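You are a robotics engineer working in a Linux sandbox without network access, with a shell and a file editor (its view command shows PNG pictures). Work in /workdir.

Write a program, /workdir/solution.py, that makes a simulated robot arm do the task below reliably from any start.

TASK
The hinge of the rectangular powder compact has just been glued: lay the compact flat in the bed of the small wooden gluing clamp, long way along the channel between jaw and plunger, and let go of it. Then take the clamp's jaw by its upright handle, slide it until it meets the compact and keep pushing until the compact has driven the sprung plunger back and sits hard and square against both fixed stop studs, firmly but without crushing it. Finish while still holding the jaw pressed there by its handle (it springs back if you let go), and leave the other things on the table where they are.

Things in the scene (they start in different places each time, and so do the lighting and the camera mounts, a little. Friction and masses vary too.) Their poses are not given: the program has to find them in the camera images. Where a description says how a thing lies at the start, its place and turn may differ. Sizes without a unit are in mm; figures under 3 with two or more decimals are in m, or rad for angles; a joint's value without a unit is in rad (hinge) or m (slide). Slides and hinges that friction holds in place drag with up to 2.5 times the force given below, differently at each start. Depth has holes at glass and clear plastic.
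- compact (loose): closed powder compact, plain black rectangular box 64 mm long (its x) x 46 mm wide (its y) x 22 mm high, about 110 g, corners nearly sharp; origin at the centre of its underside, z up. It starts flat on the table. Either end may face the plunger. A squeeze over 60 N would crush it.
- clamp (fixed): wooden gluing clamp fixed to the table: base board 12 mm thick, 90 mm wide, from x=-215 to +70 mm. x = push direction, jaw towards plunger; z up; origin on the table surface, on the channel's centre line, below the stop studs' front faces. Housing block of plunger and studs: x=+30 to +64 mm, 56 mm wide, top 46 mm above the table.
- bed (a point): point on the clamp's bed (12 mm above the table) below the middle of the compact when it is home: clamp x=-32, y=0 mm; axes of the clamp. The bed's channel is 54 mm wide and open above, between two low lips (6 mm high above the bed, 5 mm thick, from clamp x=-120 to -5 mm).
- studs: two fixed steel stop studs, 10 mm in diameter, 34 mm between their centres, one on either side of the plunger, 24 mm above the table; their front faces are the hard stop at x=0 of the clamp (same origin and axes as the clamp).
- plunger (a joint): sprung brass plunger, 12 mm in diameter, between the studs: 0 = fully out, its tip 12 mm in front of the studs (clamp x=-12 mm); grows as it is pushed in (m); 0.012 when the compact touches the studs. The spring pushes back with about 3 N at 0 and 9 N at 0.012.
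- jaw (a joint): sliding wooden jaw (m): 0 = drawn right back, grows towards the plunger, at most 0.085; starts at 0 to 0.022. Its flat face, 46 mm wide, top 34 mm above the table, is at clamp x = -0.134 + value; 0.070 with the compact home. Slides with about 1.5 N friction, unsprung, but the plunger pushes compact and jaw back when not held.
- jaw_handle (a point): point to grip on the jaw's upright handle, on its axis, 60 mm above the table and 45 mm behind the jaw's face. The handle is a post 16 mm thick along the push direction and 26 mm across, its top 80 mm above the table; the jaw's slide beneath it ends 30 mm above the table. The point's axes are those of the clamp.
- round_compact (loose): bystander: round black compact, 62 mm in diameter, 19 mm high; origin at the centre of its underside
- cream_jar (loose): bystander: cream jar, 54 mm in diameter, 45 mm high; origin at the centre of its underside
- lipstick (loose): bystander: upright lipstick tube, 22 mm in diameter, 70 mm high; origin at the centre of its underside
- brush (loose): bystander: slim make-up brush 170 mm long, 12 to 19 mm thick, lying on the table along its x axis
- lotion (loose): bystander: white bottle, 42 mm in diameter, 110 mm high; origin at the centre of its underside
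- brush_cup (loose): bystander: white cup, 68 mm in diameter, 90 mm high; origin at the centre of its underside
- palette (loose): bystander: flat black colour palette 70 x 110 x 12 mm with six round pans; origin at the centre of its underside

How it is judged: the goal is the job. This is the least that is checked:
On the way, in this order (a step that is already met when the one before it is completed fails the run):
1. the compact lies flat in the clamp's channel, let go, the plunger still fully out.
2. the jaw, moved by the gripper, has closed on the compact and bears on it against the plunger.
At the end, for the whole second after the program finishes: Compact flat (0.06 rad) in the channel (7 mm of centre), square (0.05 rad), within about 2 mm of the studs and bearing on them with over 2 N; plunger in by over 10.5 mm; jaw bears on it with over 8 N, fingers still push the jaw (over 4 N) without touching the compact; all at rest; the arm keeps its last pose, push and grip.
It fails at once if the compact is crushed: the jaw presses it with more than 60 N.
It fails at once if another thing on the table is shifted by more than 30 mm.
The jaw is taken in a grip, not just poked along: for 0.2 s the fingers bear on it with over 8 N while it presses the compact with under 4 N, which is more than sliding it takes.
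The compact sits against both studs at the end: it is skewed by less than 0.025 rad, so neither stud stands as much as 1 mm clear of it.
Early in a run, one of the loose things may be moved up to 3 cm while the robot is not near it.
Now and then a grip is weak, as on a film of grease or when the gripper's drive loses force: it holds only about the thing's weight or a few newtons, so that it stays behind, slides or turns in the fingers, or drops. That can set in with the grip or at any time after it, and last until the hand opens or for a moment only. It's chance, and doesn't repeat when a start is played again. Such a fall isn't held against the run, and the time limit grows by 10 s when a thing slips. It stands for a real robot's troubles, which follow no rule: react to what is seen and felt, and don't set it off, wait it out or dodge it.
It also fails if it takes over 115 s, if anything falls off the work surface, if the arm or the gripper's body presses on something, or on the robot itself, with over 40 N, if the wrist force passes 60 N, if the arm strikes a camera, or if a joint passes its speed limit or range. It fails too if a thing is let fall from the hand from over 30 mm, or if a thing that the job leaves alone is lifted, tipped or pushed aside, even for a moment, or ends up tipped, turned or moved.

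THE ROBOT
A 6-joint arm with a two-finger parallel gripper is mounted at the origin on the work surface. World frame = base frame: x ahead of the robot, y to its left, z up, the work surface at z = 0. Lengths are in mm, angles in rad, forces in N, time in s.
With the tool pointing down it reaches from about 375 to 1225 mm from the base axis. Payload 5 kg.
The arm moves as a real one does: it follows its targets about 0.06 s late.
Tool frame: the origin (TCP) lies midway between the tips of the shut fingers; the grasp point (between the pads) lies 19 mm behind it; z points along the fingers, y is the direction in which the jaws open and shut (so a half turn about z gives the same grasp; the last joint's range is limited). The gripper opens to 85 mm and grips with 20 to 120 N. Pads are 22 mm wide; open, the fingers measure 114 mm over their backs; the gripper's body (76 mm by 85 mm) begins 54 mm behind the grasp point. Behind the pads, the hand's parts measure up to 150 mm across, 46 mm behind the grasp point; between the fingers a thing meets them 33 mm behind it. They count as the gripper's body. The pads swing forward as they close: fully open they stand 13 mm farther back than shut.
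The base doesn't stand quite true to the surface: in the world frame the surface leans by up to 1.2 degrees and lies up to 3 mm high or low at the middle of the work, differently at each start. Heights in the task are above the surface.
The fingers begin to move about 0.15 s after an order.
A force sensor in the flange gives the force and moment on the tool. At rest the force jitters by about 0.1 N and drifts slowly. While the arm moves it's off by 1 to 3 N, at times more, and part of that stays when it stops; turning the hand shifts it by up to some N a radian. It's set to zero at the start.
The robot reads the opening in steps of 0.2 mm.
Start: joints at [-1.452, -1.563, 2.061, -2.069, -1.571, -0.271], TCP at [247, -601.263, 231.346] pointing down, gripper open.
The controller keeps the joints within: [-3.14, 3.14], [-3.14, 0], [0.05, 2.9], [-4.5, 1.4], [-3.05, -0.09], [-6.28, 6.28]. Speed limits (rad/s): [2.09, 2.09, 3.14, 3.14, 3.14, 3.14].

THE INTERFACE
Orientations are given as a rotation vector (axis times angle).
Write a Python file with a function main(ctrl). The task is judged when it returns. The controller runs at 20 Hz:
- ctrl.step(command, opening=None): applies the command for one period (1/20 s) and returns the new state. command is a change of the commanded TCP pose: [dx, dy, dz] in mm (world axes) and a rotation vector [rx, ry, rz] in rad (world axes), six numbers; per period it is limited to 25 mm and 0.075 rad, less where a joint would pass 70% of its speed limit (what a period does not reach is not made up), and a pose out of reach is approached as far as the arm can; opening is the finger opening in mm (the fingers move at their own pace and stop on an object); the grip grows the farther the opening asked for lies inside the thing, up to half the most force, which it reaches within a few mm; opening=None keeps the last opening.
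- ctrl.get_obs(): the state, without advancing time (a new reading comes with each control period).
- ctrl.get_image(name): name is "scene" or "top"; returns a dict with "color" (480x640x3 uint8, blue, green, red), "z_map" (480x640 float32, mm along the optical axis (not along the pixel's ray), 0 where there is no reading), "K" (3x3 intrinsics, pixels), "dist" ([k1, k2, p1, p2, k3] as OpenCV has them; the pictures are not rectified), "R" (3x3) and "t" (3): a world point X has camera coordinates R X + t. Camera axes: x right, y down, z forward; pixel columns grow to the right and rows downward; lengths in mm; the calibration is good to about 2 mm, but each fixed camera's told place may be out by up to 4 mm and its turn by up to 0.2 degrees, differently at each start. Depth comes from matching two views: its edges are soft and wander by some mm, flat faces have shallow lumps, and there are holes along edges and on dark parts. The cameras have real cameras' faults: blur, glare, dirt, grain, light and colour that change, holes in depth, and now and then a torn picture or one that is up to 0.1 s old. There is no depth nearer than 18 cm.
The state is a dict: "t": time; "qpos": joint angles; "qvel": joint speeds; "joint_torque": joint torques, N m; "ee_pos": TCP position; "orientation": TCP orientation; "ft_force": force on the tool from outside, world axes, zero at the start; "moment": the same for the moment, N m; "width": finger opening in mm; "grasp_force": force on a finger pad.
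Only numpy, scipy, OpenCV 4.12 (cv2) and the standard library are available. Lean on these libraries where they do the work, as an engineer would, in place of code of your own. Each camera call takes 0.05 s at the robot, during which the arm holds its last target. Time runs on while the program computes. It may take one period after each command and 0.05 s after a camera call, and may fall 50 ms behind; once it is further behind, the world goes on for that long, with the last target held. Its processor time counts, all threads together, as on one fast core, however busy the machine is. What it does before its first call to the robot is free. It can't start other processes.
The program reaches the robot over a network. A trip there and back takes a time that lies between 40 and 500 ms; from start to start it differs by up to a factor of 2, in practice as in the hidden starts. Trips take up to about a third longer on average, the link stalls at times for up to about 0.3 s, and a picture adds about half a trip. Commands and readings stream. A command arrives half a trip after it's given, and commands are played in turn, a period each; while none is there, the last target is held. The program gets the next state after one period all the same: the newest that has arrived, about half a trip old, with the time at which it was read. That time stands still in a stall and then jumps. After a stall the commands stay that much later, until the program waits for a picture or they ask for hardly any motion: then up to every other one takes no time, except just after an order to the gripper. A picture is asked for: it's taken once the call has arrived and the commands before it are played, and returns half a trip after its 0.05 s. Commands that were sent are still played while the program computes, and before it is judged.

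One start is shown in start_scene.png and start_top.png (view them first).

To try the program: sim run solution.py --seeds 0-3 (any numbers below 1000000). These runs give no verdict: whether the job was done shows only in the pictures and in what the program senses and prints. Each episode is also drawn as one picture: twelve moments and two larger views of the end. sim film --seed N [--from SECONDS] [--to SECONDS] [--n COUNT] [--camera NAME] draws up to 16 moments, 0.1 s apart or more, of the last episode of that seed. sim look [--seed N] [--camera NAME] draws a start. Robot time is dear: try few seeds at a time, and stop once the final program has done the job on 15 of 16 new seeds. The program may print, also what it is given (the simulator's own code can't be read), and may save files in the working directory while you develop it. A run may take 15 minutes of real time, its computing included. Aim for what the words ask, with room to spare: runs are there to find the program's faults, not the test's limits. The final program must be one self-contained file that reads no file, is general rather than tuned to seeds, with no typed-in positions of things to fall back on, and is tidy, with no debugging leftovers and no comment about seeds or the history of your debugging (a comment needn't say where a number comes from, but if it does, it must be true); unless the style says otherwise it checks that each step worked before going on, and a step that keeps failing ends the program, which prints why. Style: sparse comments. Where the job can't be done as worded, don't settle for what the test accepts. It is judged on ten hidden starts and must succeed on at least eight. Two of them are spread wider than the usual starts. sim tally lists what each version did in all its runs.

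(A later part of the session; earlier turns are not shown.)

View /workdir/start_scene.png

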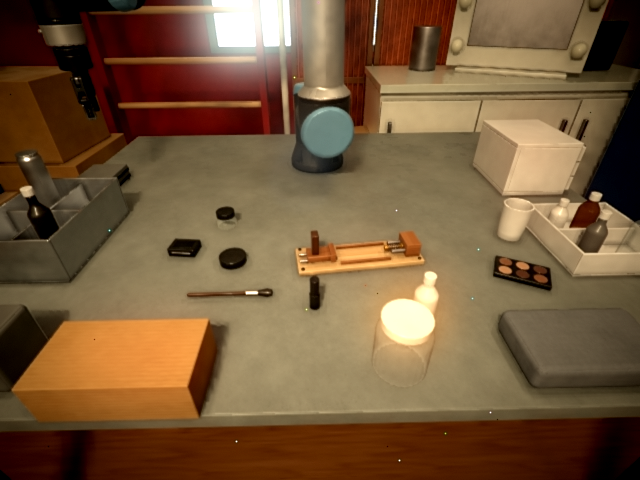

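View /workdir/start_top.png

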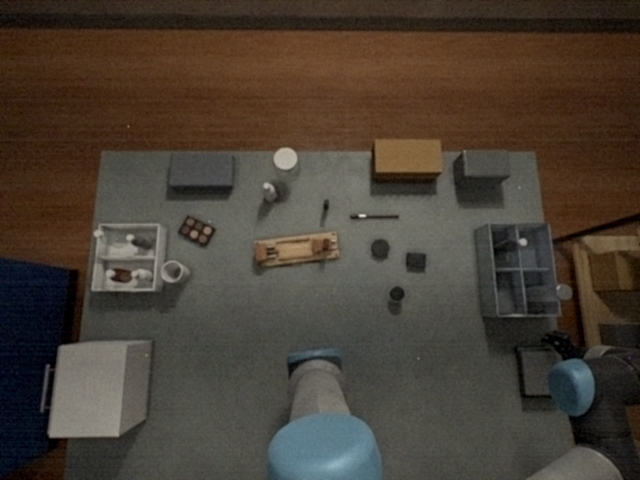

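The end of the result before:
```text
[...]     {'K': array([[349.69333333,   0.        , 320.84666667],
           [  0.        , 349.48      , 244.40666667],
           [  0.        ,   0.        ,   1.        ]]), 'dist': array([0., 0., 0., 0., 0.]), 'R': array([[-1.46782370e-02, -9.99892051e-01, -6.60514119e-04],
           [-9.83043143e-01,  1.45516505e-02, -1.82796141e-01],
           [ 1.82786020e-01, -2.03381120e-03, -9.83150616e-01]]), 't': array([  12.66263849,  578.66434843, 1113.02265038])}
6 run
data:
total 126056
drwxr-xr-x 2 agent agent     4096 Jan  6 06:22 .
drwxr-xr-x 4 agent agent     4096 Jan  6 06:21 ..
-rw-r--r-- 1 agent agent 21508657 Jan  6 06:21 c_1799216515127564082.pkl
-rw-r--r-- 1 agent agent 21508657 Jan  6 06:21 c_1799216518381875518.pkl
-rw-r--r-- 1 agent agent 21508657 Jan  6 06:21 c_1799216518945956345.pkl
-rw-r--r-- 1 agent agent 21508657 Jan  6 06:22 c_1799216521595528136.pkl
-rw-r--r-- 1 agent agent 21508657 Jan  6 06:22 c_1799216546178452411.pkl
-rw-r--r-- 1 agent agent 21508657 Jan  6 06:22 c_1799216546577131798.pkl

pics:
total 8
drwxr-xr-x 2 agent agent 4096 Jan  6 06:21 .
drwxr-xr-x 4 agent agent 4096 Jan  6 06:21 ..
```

```bash
cd /workdir; cat > v1.py <<'E'
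import pickle,glob,numpy as np,cv2
fs=sorted(glob.glob('data/c_*.pkl'))
for cam in('scene','top'):
    ims=[]
    for f in fs:
        d=pickle.load(open(f,'rb'))
        ims.append(d[cam][0]['color']); print(cam,d[cam][0]['t'],-d[cam][0]['R'].T@d[cam][0]['t'])
    cv2.imwrite(f'pics/all_{cam}.png',np.vstack([np.hstack(ims[:3]),np.hstack(ims[3:])]))
E
python3 v1.py
```

View /workdir/pics/all_scene.png

View /workdir/pics/all_top.png

```text
scene [ -20.75029282 -284.28250507 1296.49440858] [1234.11185063  -20.98917189  488.54095389]
scene [ -36.04782931 -295.03077376 1288.8488226 ] [1224.61794105  -32.94990056  498.6973967 ]
scene [ -82.15356629 -250.45315516 1279.96156513] [1225.38009691  -40.26289887  452.32744407]
scene [ -45.36749561 -275.48888585 1285.70069005] [1216.06211633  -24.35218096  501.57601695]
scene [ -65.28981243 -233.94673868 1305.89683092] [1237.88738924   -2.71127821  481.65114935]
scene [ -43.32791745 -268.59938537 1286.09248555] [1221.43689851  -40.57091502  484.25481252]
top [  -7.2340996   589.43435046 1118.39650108] [ 361.6455306    15.7335146  1211.30544705]
top [  15.93241257  568.01305289 1122.84939765] [ 355.14274899    8.65767715 1207.26223841]
top [  25.75750616  587.27286245 1125.71856753] [ 376.29978319   15.96589583 1212.82262542]
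top [   4.7055388   587.84818211 1098.73499402] [ 371.67657603   -8.42015894 1189.36614974]
top [ -37.20866023  589.85080912 1129.17864314] [ 371.18212362    6.11904012 1219.23716232]
top [  12.66263849  578.66434843 1113.02265038] [ 365.59290489    6.50442815 1200.05487838]
```

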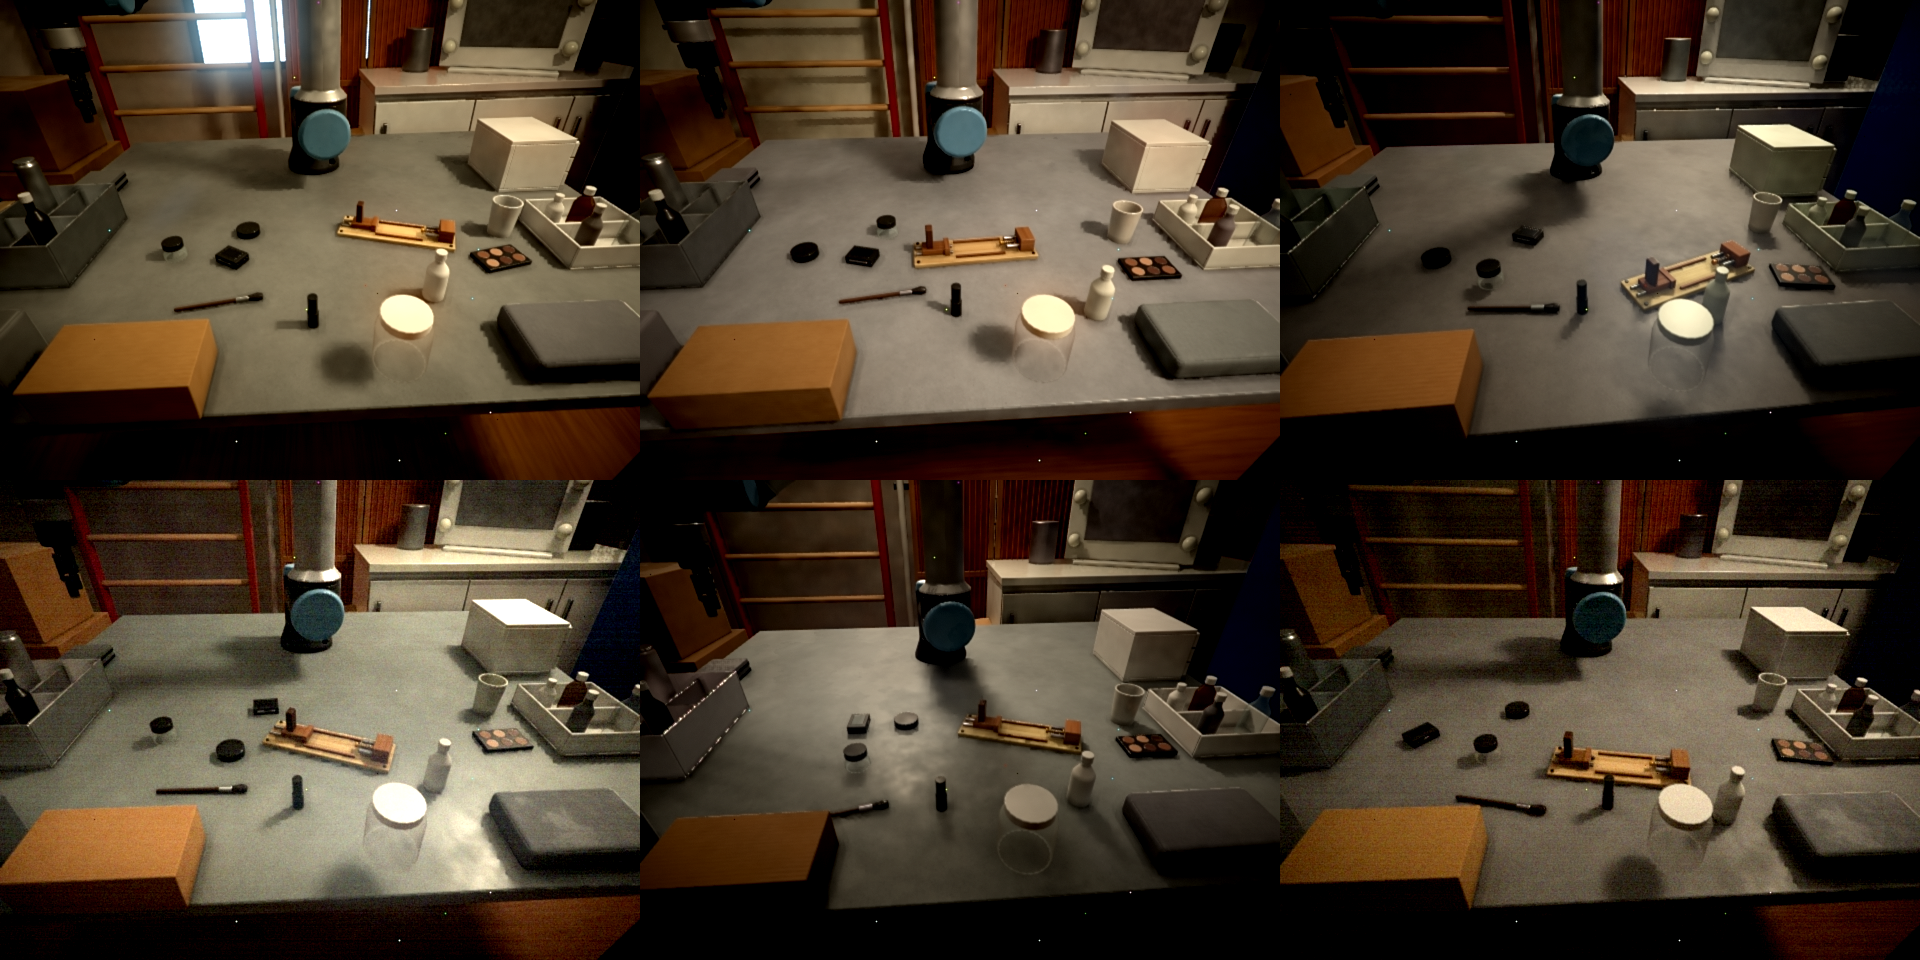

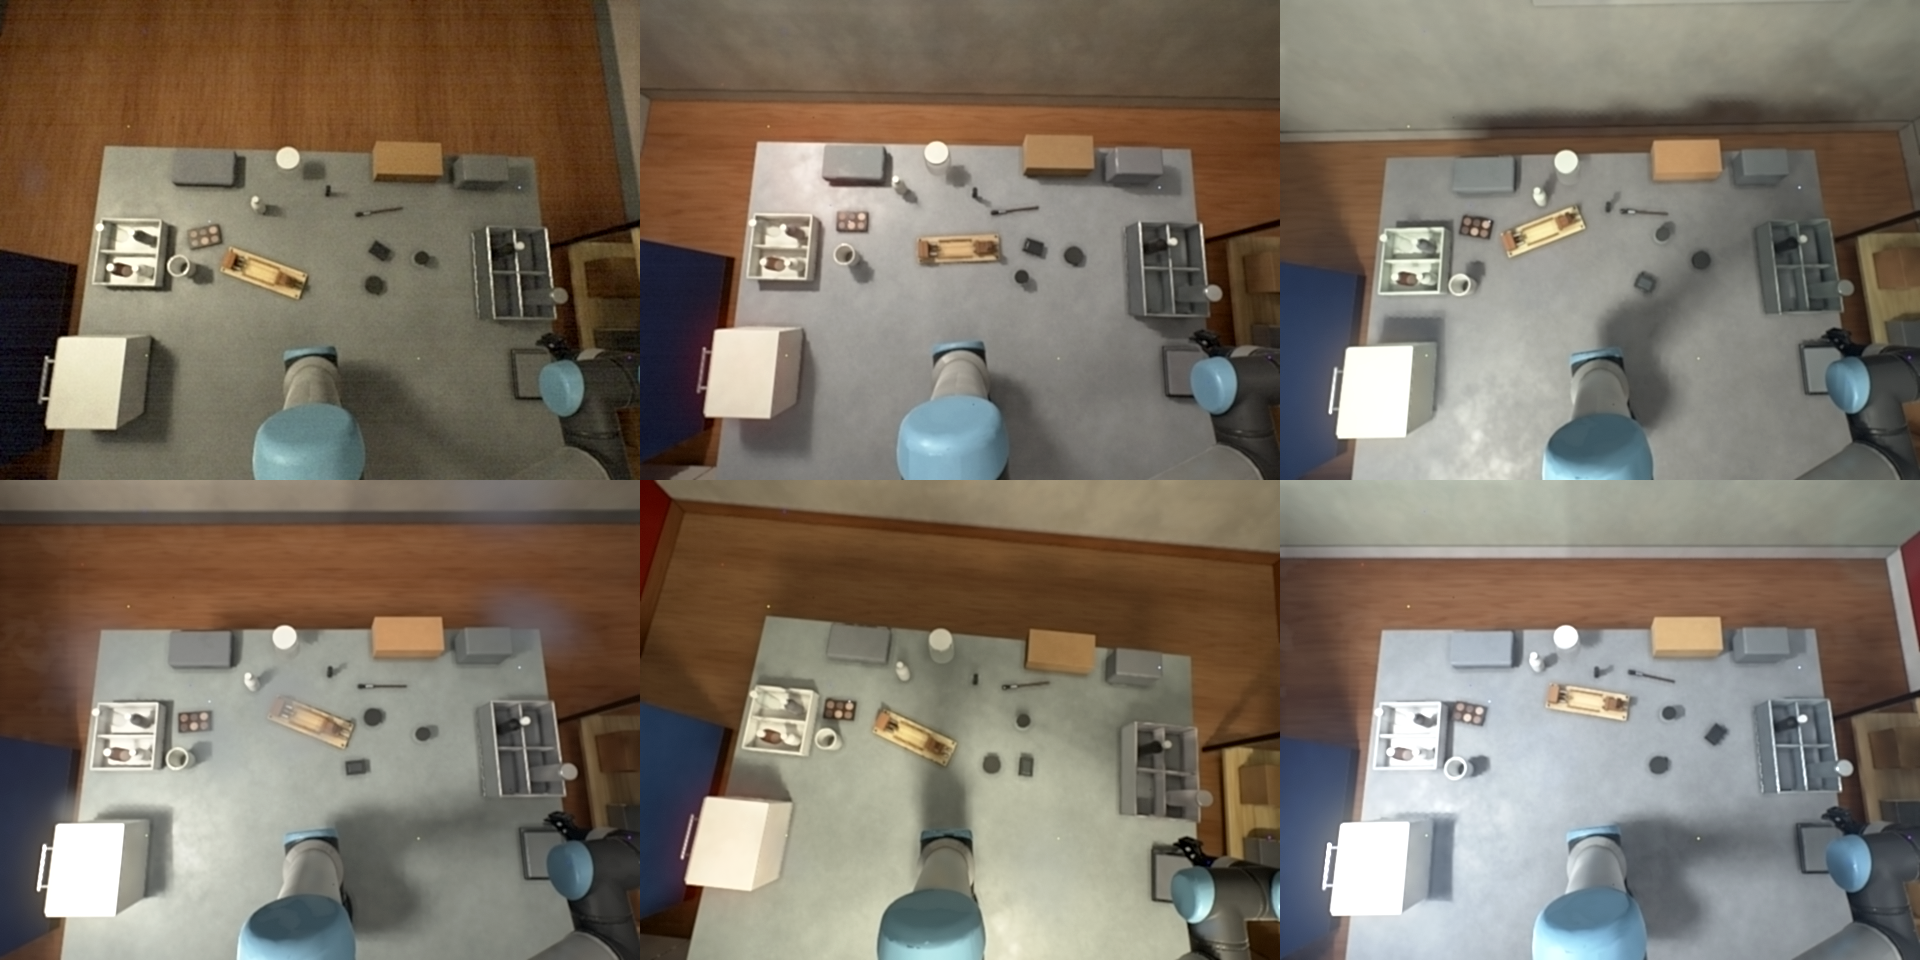

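```bash
cd /workdir; cat > v2.py <<'E'
import pickle,glob,numpy as np,cv2
fs=sorted(glob.glob('data/c_*.pkl'))
def cloud(im,z):
    v,u=np.mgrid[:480,:640];K=im['K']
    P=np.stack([(u-K[0,2])/K[0,0]*z,(v-K[1,2])/K[1,1]*z,z],-1)
    return (P-im['t'])@im['R']
for k,f in enumerate(fs[:6]):
    d=pickle.load(open(f,'rb'));rows=[]
    for cam,(x0,x1,y0,y1) in(('scene',(130,470,195,330)),('top',(170,510,175,310))):
        im=d[cam][0]
        c=np.mean([i['color'] for i in d[cam]],0)
        Z=np.array([i['z_map'] for i in d[cam]]);n=(Z>0).sum(0);z=Z.sum(0)/np.maximum(n,1)
        W=cloud(im,z)
        m=(n>0)&(W[...,0]>350)&(W[...,0]<900)&(abs(W[...,1])<450)&(abs(W[...,2])<20)
        for it in range(5):
            p=np.linalg.lstsq(np.c_[W[m][:,0]-650,W[m][:,1],np.ones(m.sum())],W[m][:,2],rcond=None)[0]
            h=W[...,2]-(p[0]*(W[...,0]-650)+p[1]*W[...,1]+p[2]); m&=abs(h)<max(3,10-3*it)
        print(k,cam,p.round(4),h[m].std(), np.std(Z[0]-Z[1],where=m&(n==5)))
        H=cv2.applyColorMap(np.clip((h+10)*255/70,0,255).astype('u1'),cv2.COLORMAP_TURBO);H[n==0]=0
        c=(255*(c/255)**.7).astype('u1')
        rows+= [cv2.resize(a[y0:y1,x0:x1],None,fx=3,fy=3,interpolation=cv2.INTER_CUBIC) for a in(c,H)]
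    cv2.imwrite(f'pics/z{k}.png',np.vstack([np.hstack(rows[:2]),np.hstack(rows[2:])]))
E
python3 v2.py
```

View /workdir/pics/z1.png

View /workdir/pics/z2.png

View /workdir/pics/z4.png

```text
0 scene [ 3.6000e-03  1.7500e-02 -3.6423e+00] 0.8264024431770293 2.8603206
0 top [0.0057 0.014  3.1192] 1.4539123830156362 5.373299
1 scene [ 0.0205  0.0043 -2.2407] 0.8318627987547343 2.9087398
1 top [ 0.0197  0.0034 -2.1821] 1.4493875639127032 5.387682
2 scene [-1.6400e-02  1.2000e-03 -4.5592e+00] 0.8078371732388284 2.7279088
2 top [-1.7900e-02  2.7000e-03 -3.7757e+00] 1.4594375128409915 5.347256
3 scene [-4.4000e-03  1.3600e-02  5.4702e+00] 0.824331418092852 2.8125162
3 top [-1.0000e-03  1.2500e-02  3.0831e+00] 1.4288584071079857 5.231698
4 scene [-1.3900e-02 -2.3000e-03  4.0487e+00] 0.8004679686037262 2.8391502
4 top [-0.0135 -0.0039  2.8707] 1.4528753145876687 5.442659
5 scene [-0.0027  0.0161 -0.5702] 0.8217911778166851 2.8899283
5 top [-0.001   0.018  -0.6716] 1.4407940416534772 5.281477
```

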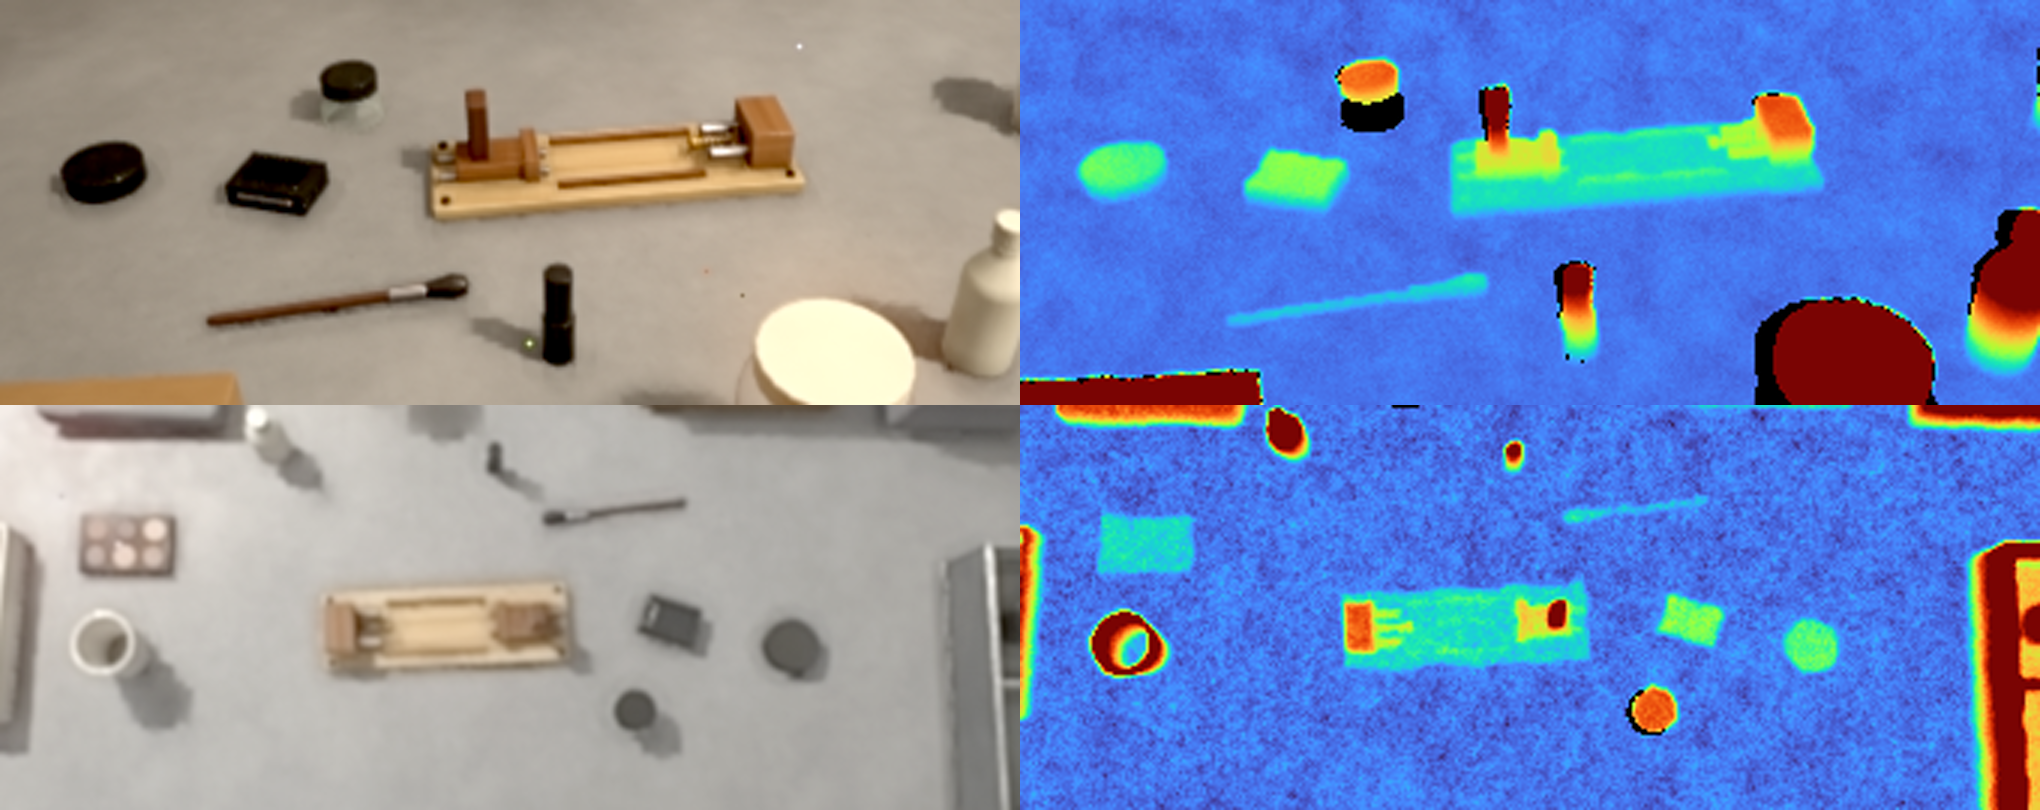

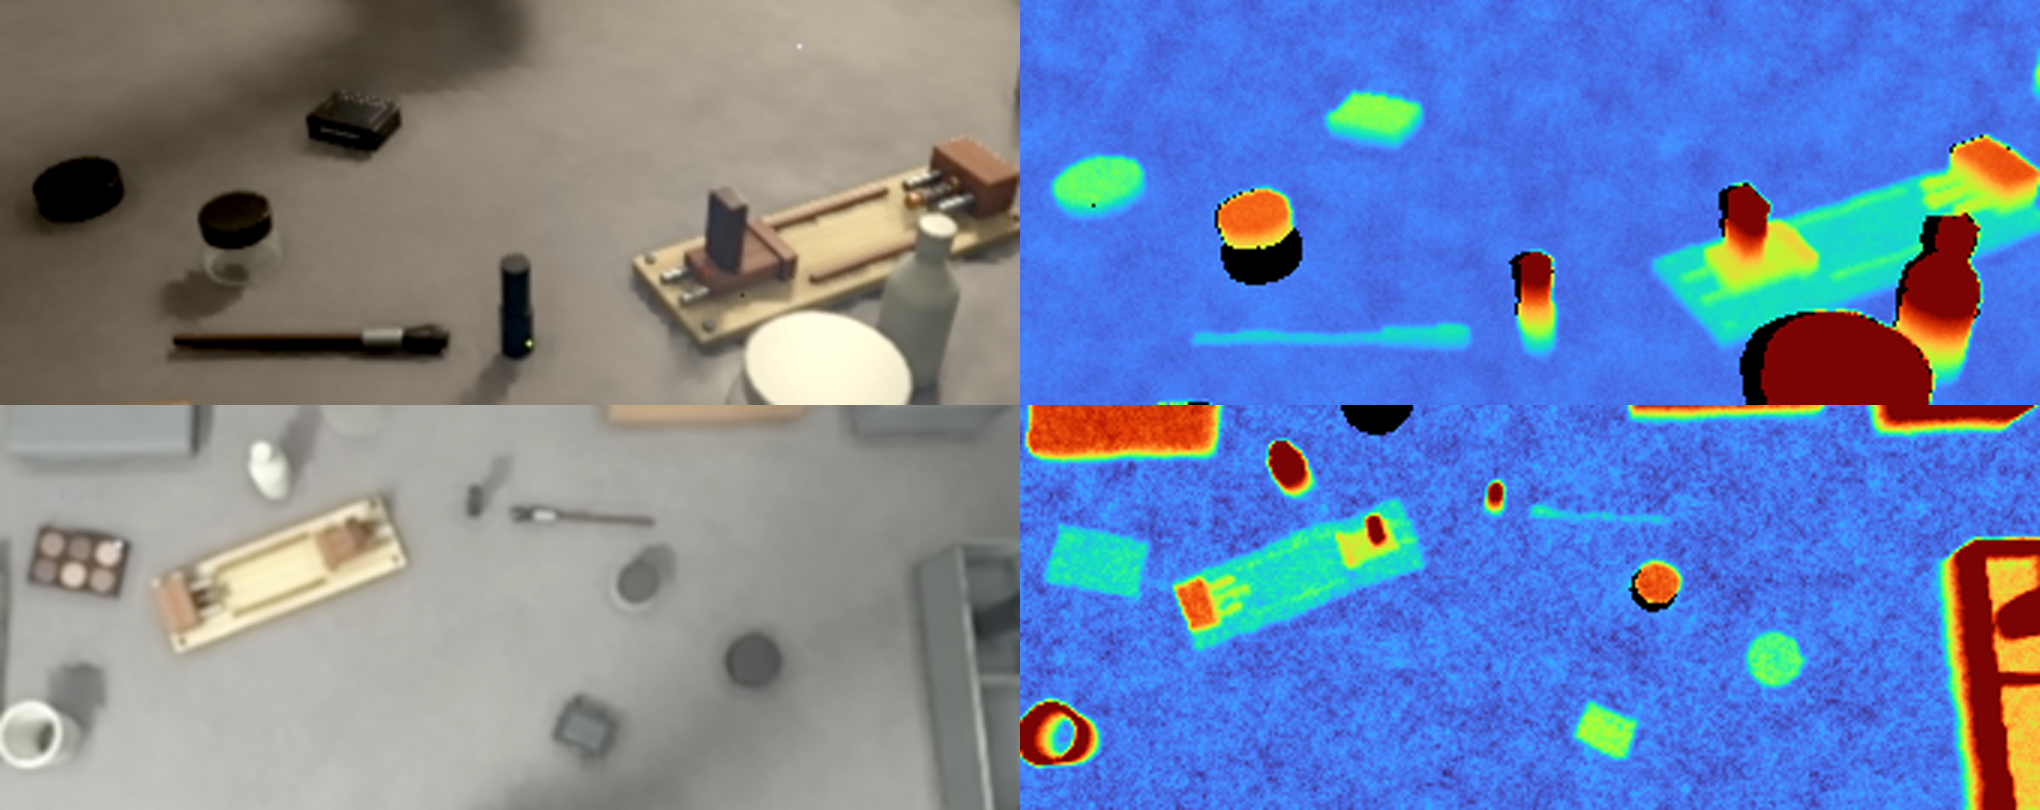

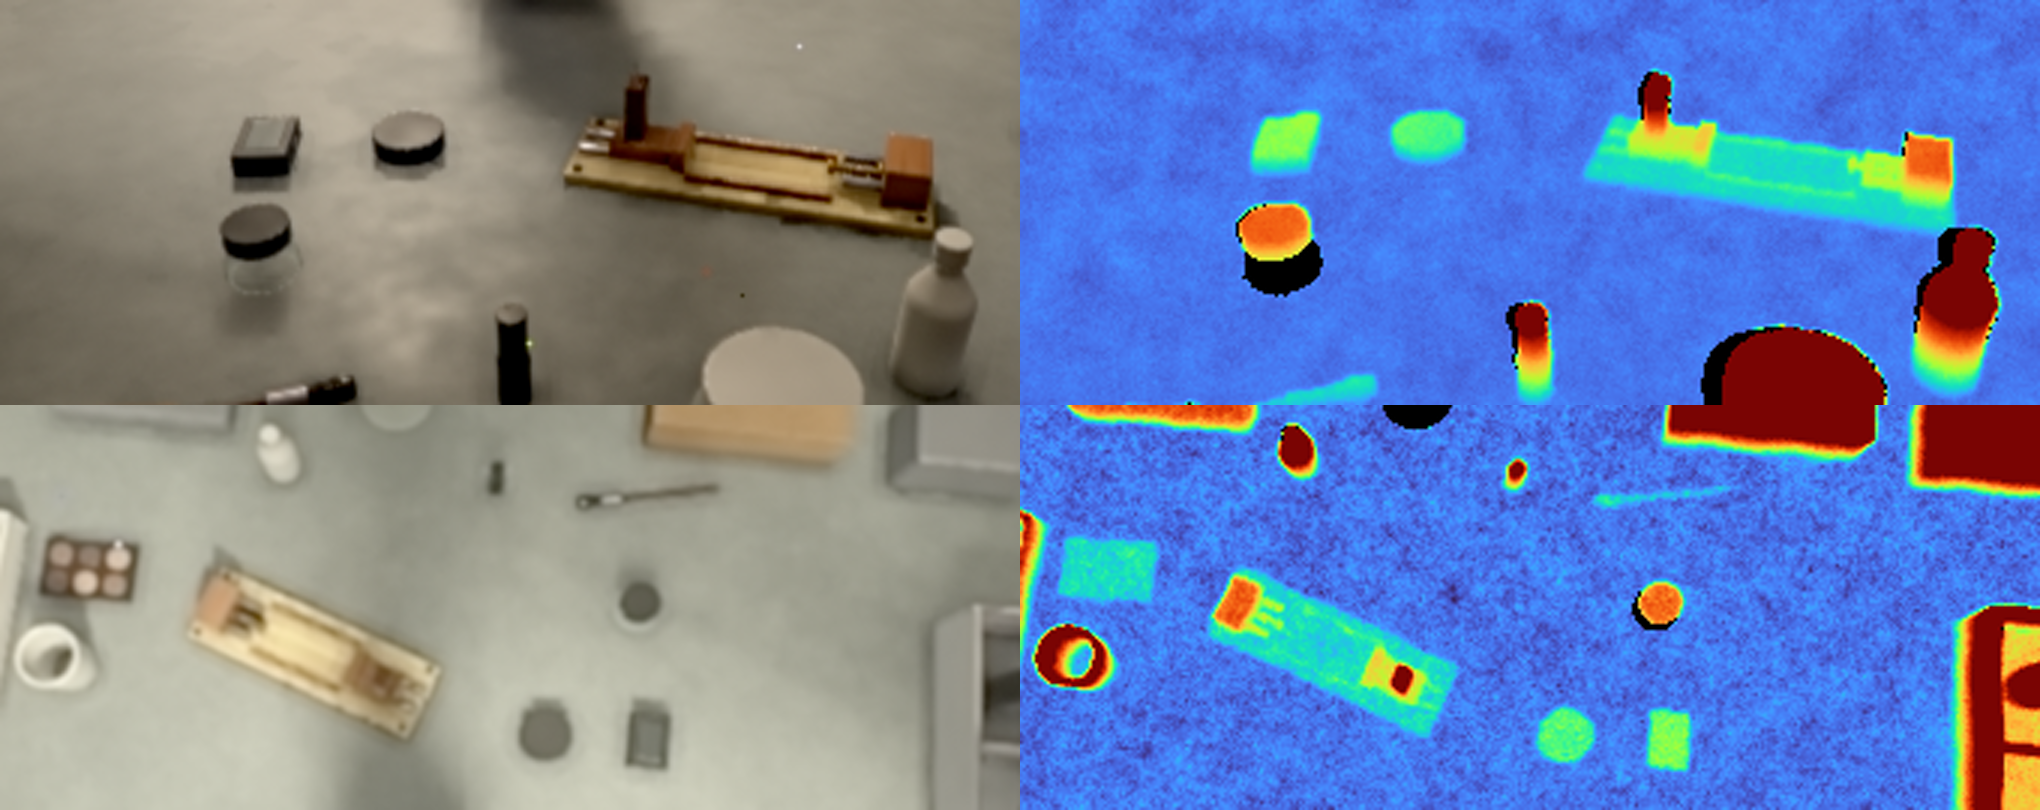

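```bash
cd /workdir; cat > perc.py <<'E'
import cv2
import numpy as np
from scipy.optimize import least_squares
from scipy.spatial.transform import Rotation as Rot

cv2.setNumThreads(1)

COMPACT = np.array([64.0, 46.0, 22.0])
BED = 12.0
LIP = 6.0
JAW_FACE = -134.0
PLUNGER_TIP = -12.0
HANDLE_BACK = 45.0
GRID = 3.0
AREA = np.array([[250.0, -600.0], [1000.0, 600.0]])


def rz(a):
    return Rot.from_rotvec([0, 0, a]).as_matrix()


def clamp_boxes(jaw):
    """Rows of x0, x1, y0, y1, z0, z1 in the clamp's frame."""
    f = JAW_FACE + jaw
    h = f - HANDLE_BACK
    return np.array([
        [-215, 70, -45, 45, 0, BED], [30, 64, -28, 28, 0, 46],
        [-120, -5, 27, 32, 0, BED + LIP], [-120, -5, -32, -27, 0, BED + LIP],
        [0, 30, 12.5, 21.5, 19.5, 28.5], [0, 30, -21.5, -12.5, 19.5, 28.5],
        [PLUNGER_TIP, 30, -5.3, 5.3, 18.7, 29.3],
        [f - 10, f, -23, 23, 0, 34], [f - 60, f, -20, 20, 0, 30],
        [h - 8, h + 8, -13, 13, 0, 80]], float)


class View:
    """Averaged depth of one camera, in a frame that lies on the table as that camera sees it."""

    def __init__(self, images, like=None):
        z = np.array([im["z_map"] for im in images])
        seen = z > 0
        count = seen.sum(0)
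        depth = z.sum(0) / np.maximum(count, 1)
        spread = np.where(seen, np.abs(z - depth), 0).max(0)
        self.valid = (count > 0) & (spread < 25)
        if like is None:
            im = images[0]
            self.K, self.dist = im["K"], im["dist"]
            v, u = np.mgrid[:depth.shape[0], :depth.shape[1]]
            px = np.stack([u, v], -1).reshape(-1, 1, 2).astype(np.float32)
            xy = cv2.undistortPoints(px, self.K, self.dist).reshape(*depth.shape, 2)
            self.rays = np.dstack([xy, np.ones(depth.shape)]) @ im["R"]
            self.eye = -im["R"].T @ im["t"]
            self.R = im["R"]
            self.level(depth)
        else:
            self.__dict__.update({k: v for k, v in like.__dict__.items() if k != "valid"})
        self.points = self.eye + self.rays * depth[..., None]

    def level(self, depth):
        p = (self.eye + self.rays * depth[..., None])[self.valid][::5]
        p = p[(p[:, :2] > AREA[0]).all(1) & (p[:, :2] < AREA[1]).all(1)]
        mid = np.append(AREA.mean(0), 0)
        A = np.c_[p[:, :2] - mid[:2], np.ones(len(p))]
        c = np.zeros(3)
        for band in (25, 12, 7, 5, 4):
            near = np.abs(p[:, 2] - A @ c) < band
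            c = np.linalg.lstsq(A[near], p[near, 2], rcond=None)[0]
        self.plane = c
        tilt = Rot.from_rotvec([c[1], -c[0], 0]).as_matrix()
        self.eye = (self.eye - mid - [0, 0, c[2]]) @ tilt + mid
        self.rays = self.rays @ tilt
        self.R = self.R @ tilt

    def height_map(self):
        p = self.points[self.valid]
        shape = ((AREA[1] - AREA[0]) / GRID).astype(int)
        ij = np.floor((p[:, :2] - AREA[0]) / GRID).astype(int)
        ok = ((ij >= 0) & (ij < shape)).all(1)
        cell = np.ravel_multi_index(ij[ok].T, shape)
        total, n = (cv2.GaussianBlur(np.bincount(cell, w, shape.prod()).reshape(shape).astype(np.float32), (0, 0), 0.7)
                    for w in (np.clip(p[ok, 2], -10, 90), None))
        return total / np.maximum(n, 1e-3)

    def window(self, corners, margin):
        px = cv2.projectPoints(corners, cv2.Rodrigues(self.R)[0], -self.R @ self.eye, self.K, self.dist)[0][:, 0]
        lo = np.maximum(px.min(0) - margin, 0).astype(int)
        hi = np.maximum(px.max(0) + margin + 1, lo + 2).astype(int)
        return np.s_[lo[1]:hi[1], lo[0]:hi[0]]

    def render(self, win, solids):
        """Height at which each pixel's ray meets the table or the solids, each a (origin, rotation, boxes)."""
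        rays = self.rays[win]
        depth = -self.eye[2] / rays[..., 2]
        for origin, R, boxes in solids:
            eye = (self.eye - origin) @ R
            inv = np.ascontiguousarray(np.moveaxis(1 / (rays @ R + 1e-9), 2, 0), np.float32)
            for b in boxes:
                a, c = ((b[k::2] - eye).astype(np.float32)[:, None, None] * inv for k in (0, 1))
                near, far = np.minimum(a, c).max(0), np.maximum(a, c).min(0)
                depth = np.where(near < far, np.minimum(near, depth), depth)
        return cv2.GaussianBlur(self.eye[2] + rays[..., 2] * depth, (0, 0), 0.9)


def corners_of(solid):
    origin, R, boxes = solid
    return np.array([[b[i], b[j], b[k]] for b in boxes for i in (0, 1) for j in (2, 3) for k in (4, 5)]) @ R.T + origin


def fit(views, model, guess, steps):
    """Fit model(params) to the depth; its first solid is the one sought. Returns params and mean misfit."""
    steps = np.array(steps, float)
    wins = [v.window(corners_of(model(guess)[0]), 6) for v in views]

    def residual(s):
        solids = model(guess + s * steps)
        return np.concatenate([(v.render(w, solids) - v.points[w][..., 2])[v.valid[w]] for v, w in zip(views, wins)])

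    def jacobian(s):
        return np.array([(residual(s + e) - residual(s - e)) / 2 for e in np.eye(len(s))]).T

    s = np.zeros(len(steps))
    for _ in range(8):
        r, J = residual(s), jacobian(s)
        w = 1 / (1 + (r / 5) ** 2)
        d = -np.linalg.solve(J.T @ (J * w[:, None]) + np.eye(len(s)), J.T @ (r * w))
        s += np.clip(d, -3, 3)
        if np.abs(d).max() < 0.08:
            break
    return guess + s * steps, np.minimum(np.abs(residual(s)), 10).mean()


def clamp_solid(p):
    return np.array([p[0], p[1], 0]), rz(p[2]), clamp_boxes(p[3])


def compact_solid(p):
    return np.array([p[0], p[1], 0]), rz(p[2]), np.array([[-32, 32, -23, 23, 0, 22.]])


def match(heights, boxes, angles, border):
    """Per map cell: the least mean squared difference from the boxes' outline over the angles, and that angle."""
    lo, hi = boxes[:, [0, 2]].min(0) - border, boxes[:, [1, 3]].max(0) + border
    mid = (lo + hi) / 2
    n = int(np.hypot(*(hi - lo)) / 2 / GRID) + 1
    cells = np.moveaxis(np.mgrid[-n:n + 1, -n:n + 1], 0, 2) * GRID
    costs = []
    for a in angles:
        q = cells @ rz(a)[:2, :2] + mid
        model = np.zeros(q.shape[:2], np.float32)
        for b in boxes:
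            model = np.maximum(model, np.float32(b[5]) * ((q > b[[0, 2]]) & (q < b[[1, 3]])).all(2))
        mask = ((q > lo) & (q < hi)).all(2).astype(np.float32)
        model = cv2.GaussianBlur(np.minimum(model, 50), (0, 0), 1) * mask
        h = np.minimum(heights, 50)
        cost = cv2.filter2D(h * h, -1, mask) - 2 * cv2.filter2D(h, -1, model) + (model ** 2).sum()
        costs.append(cost / mask.sum())
    costs = np.array(costs)
    return costs.min(0), angles[costs.argmin(0)], mid


def best_matches(heights, boxes, angles, border, count):
    cost, angle, mid = match(heights, boxes, angles, border)
    found = []
    for _ in range(count):
        i, j = np.unravel_index(cost.argmin(), cost.shape)
        xy = AREA[0] + (np.array([i, j]) + 0.5) * GRID - rz(angle[i, j])[:2, :2] @ mid
        found.append((np.array([*xy, angle[i, j]]), cost[i, j]))
        cv2.circle(cost, (int(j), int(i)), int(35 / GRID), 1e9, -1)
    return found
E
cat > t1.py <<'E'
from perc import *
import pickle,glob,time
np.set_printoptions(precision=3,suppress=True)
out=[]
for f in sorted(glob.glob('data/c_*.pkl')):
    d=pickle.load(open(f,'rb'));t=time.process_time()
    S,T=View(d['scene'][:2]),View(d['top'][:2]);H=T.height_map();t1=time.process_time()
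    c=best_matches(H,clamp_boxes(11),np.radians(np.arange(0,360,5)),9,2);t2=time.process_time()
    print('clamp',c[0],c[1][1]);row=[]
    for v in(S,T):
        p,m=fit([v],lambda p:[clamp_solid(p)],np.append(c[0][0],11),[1.5,1.5,.01,2]);print('  ',p,m, p[:2]+rz(p[2])[:2,0]*-60)
        w=v.window(corners_of(clamp_solid(p)),6);r=v.points[w][...,2]-v.render(w,[clamp_solid(p)])
        im=np.zeros((85,170,3),'u1');a=cv2.applyColorMap(np.clip(128+r*10,0,255).astype('u1'),cv2.COLORMAP_TURBO)[:85,:170];im[:a.shape[0],:a.shape[1]]=a;row.append(im)
    out.append(np.vstack(row))
    t3=time.process_time()
    for g,cost in best_matches(H,compact_solid([0,0,0])[2],np.radians(np.arange(0,180,10)),9,3):
        print(' cand',g,cost,[fit([v],lambda p:[compact_solid(p)],g,[1.5,1.5,.05]) for v in(S,T)])
    print('time',t1-t,t2-t1,t3-t2,time.process_time()-t3)
cv2.imwrite('pics/res.png',cv2.resize(np.vstack([np.hstack(out[:3]),np.hstack(out[3:6])]),None,fx=3.5,fy=3.5,interpolation=0))
E
OMP_NUM_THREADS=1 python3 t1.py
```

View /workdir/pics/res.png

```text
clamp (array([522.296, 267.628,   1.222]), np.float32(13.805846)) 73.58786
   [514.459 266.529   1.241  13.461] 1.3582513903974474 [495.001 209.771]
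   [519.564 264.671   1.25   13.46 ] 2.3624524866930403 [500.642 207.733]
 cand [ 581.5   -202.5      1.047] 11.558681 [(array([ 574.299, -201.71 ,    0.97 ]), np.float64(1.0147668371103955)), (array([ 580.22 , -202.938,    0.951]), np.float64(2.2705570525156666))]
 cand [ 464.5   -181.5      1.571] 25.894484 [(array([ 461.722, -180.744,    1.721]), np.float64(2.23357630894034)), (array([ 463.174, -181.824,    1.583]), np.float64(3.310149464527322))]
 cand [605.5  427.5    1.92] 65.840805 [(array([615.387, 415.664,   1.819]), np.float64(3.984469329967913)), (array([607.726, 422.991,   1.931]), np.float64(4.790863745760843))]
time 0.44906580099999993 1.903557638 0.2413339889999997 0.41695267000000014
clamp (array([557.181, 109.724,   1.658]), np.float32(23.971836)) 86.0893
   [556.234 113.268   1.64    2.341] 1.2040170537941224 [560.388  53.412]
   [557.541 110.219   1.637   4.703] 2.65481088227793 [561.526  50.352]
 cand [ 575.5   -223.5      1.222] 10.143 [(array([ 573.598, -217.768,    1.316]), np.float64(1.0377914732559297)), (array([ 574.133, -220.983,    1.282]), np.float64(2.361602320860073))]
 cand [ 545.5   -358.5      0.698] 27.181143 [(array([ 548.655, -359.178,    0.759]), np.float64(2.0106212631878724)), (array([ 545.795, -357.076,    0.592]), np.float64(2.7674452382680506))]
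 cand [653.5 451.5   0. ] 60.118484 [(array([656.041, 441.33 ,   0.065]), np.float64(4.047495079404467)), (array([651.662, 444.472,   0.029]), np.float64(4.436147334066946))]
time 0.28080821 1.8204047690000005 0.17312830999999917 0.47066391000000074
clamp (array([628.704, 285.628,   1.92 ]), np.float32(17.4935)) 74.97899
   [628.489 279.363   1.926   5.882] 2.4615160953714743 [649.363 223.112]
   [625.331 285.659   1.929   6.435] 2.5315304353822605 [646.382 229.473]
 cand [ 455.5   -133.5      1.047] 7.8715544 [(array([ 461.716, -138.132,    1.115]), np.float64(1.1114115380450813)), (array([ 456.085, -132.732,    1.108]), np.float64(2.250933704587228))]
 cand [ 533.5   -334.5      2.094] 25.120886 [(array([ 539.266, -334.865,    1.987]), np.float64(1.8245884653138689)), (array([ 534.49 , -332.206,    2.169]), np.float64(2.9899498065145833))]
 cand [662.5   427.5     2.967] 52.0028 [(array([669.711, 424.788,   3.107]), np.float64(3.9488107356064286)), (array([661.514, 427.647,   2.957]), np.float64(4.64726521185205))]
time 0.2644100200000006 1.8693511749999994 0.22542172900000068 0.4436150199999993
clamp (array([636.296, 108.628,   1.222]), np.float32(20.948177)) 71.42528
   [629.893 103.69    1.179  17.135] 1.408629652837496 [606.956  48.247]
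   [636.743 104.487   1.18   18.249] 2.30239484386631 [613.899  49.006]
 cand [ 449.5   -112.5      1.571] 6.6812034 [(array([ 443.3  , -113.356,    1.628]), np.float64(1.2915586221385327)), (array([ 450.163, -111.266,    1.616]), np.float64(2.139894777069086))]
 cand [ 623.5   -175.5      0.698] 29.520353 [(array([ 616.769, -178.204,    0.654]), np.float64(2.003540666170383)), (array([ 622.11 , -175.179,    0.767]), np.float64(2.771644721475981))]
 cand [611.5 406.5   0. ] 57.90417 [(array([610.677, 407.146,  -0.015]), np.float64(4.213153452919886)), (array([609.896, 407.9  ,  -0.002]), np.float64(4.681492660919828))]
time 0.23843326899999973 1.8151835199999997 0.24757108000000017 0.37866602999999976
clamp (array([567.296, 249.628,   1.222]), np.float32(13.136623)) 75.16468
   [564.555 248.474   1.225  12.371] 1.2578050202904207 [544.21  192.028]
   [563.538 245.817   1.226  14.725] 2.297537968219142 [543.265 189.346]
 cand [ 473.5 -214.5    0. ] 6.8337193 [(array([ 475.75 , -214.411,    0.008]), np.float64(1.168597814296989)), (array([ 473.433, -214.605,   -0.005]), np.float64(2.2825275289480786))]
 cand [467.5  -97.5    1.92] 26.353748 [(array([471.985, -95.85 ,   1.706]), np.float64(1.9682395483096489)), (array([467.459, -96.405,   1.939]), np.float64(2.9405605416219593))]
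 cand [614.5   427.5     0.175] 55.130413 [(array([615.843, 429.969,   0.211]), np.float64(3.726585023197049)), (array([612.265, 427.922,   0.089]), np.float64(4.577480367083475))]
time 0.21205789000000053 1.905340249 0.20829379999999986 0.4214068399999995
clamp (array([684.089, 120.899,   1.396]), np.float32(26.580616)) 89.63756
   [685.671 119.943   1.395   1.014] 1.6886707569222048 [675.199  60.864]
   [682.878 121.498   1.397   1.704] 2.4216024154049713 [672.493  62.404]
 cand [ 551.5   -391.5      2.443] 10.498638 [(array([ 552.575, -391.383,    2.419]), np.float64(1.057233838273391)), (array([ 549.944, -390.649,    2.422]), np.float64(2.3643211100982757))]
 cand [ 446.5   -187.5      1.047] 27.513662 [(array([ 449.148, -190.519,    1.195]), np.float64(1.9463794052502594)), (array([ 446.133, -188.326,    1.046]), np.float64(2.7702174947036826))]
 cand [629.5   433.5     2.967] 54.199535 [(array([631.523, 432.205,   3.02 ]), np.float64(3.77954949695088)), (array([627.196, 433.41 ,   2.96 ]), np.float64(4.696964426619623))]
time 0.2220467020000001 1.9253660859999986 0.2675031300000015 0.3824414609999991
```

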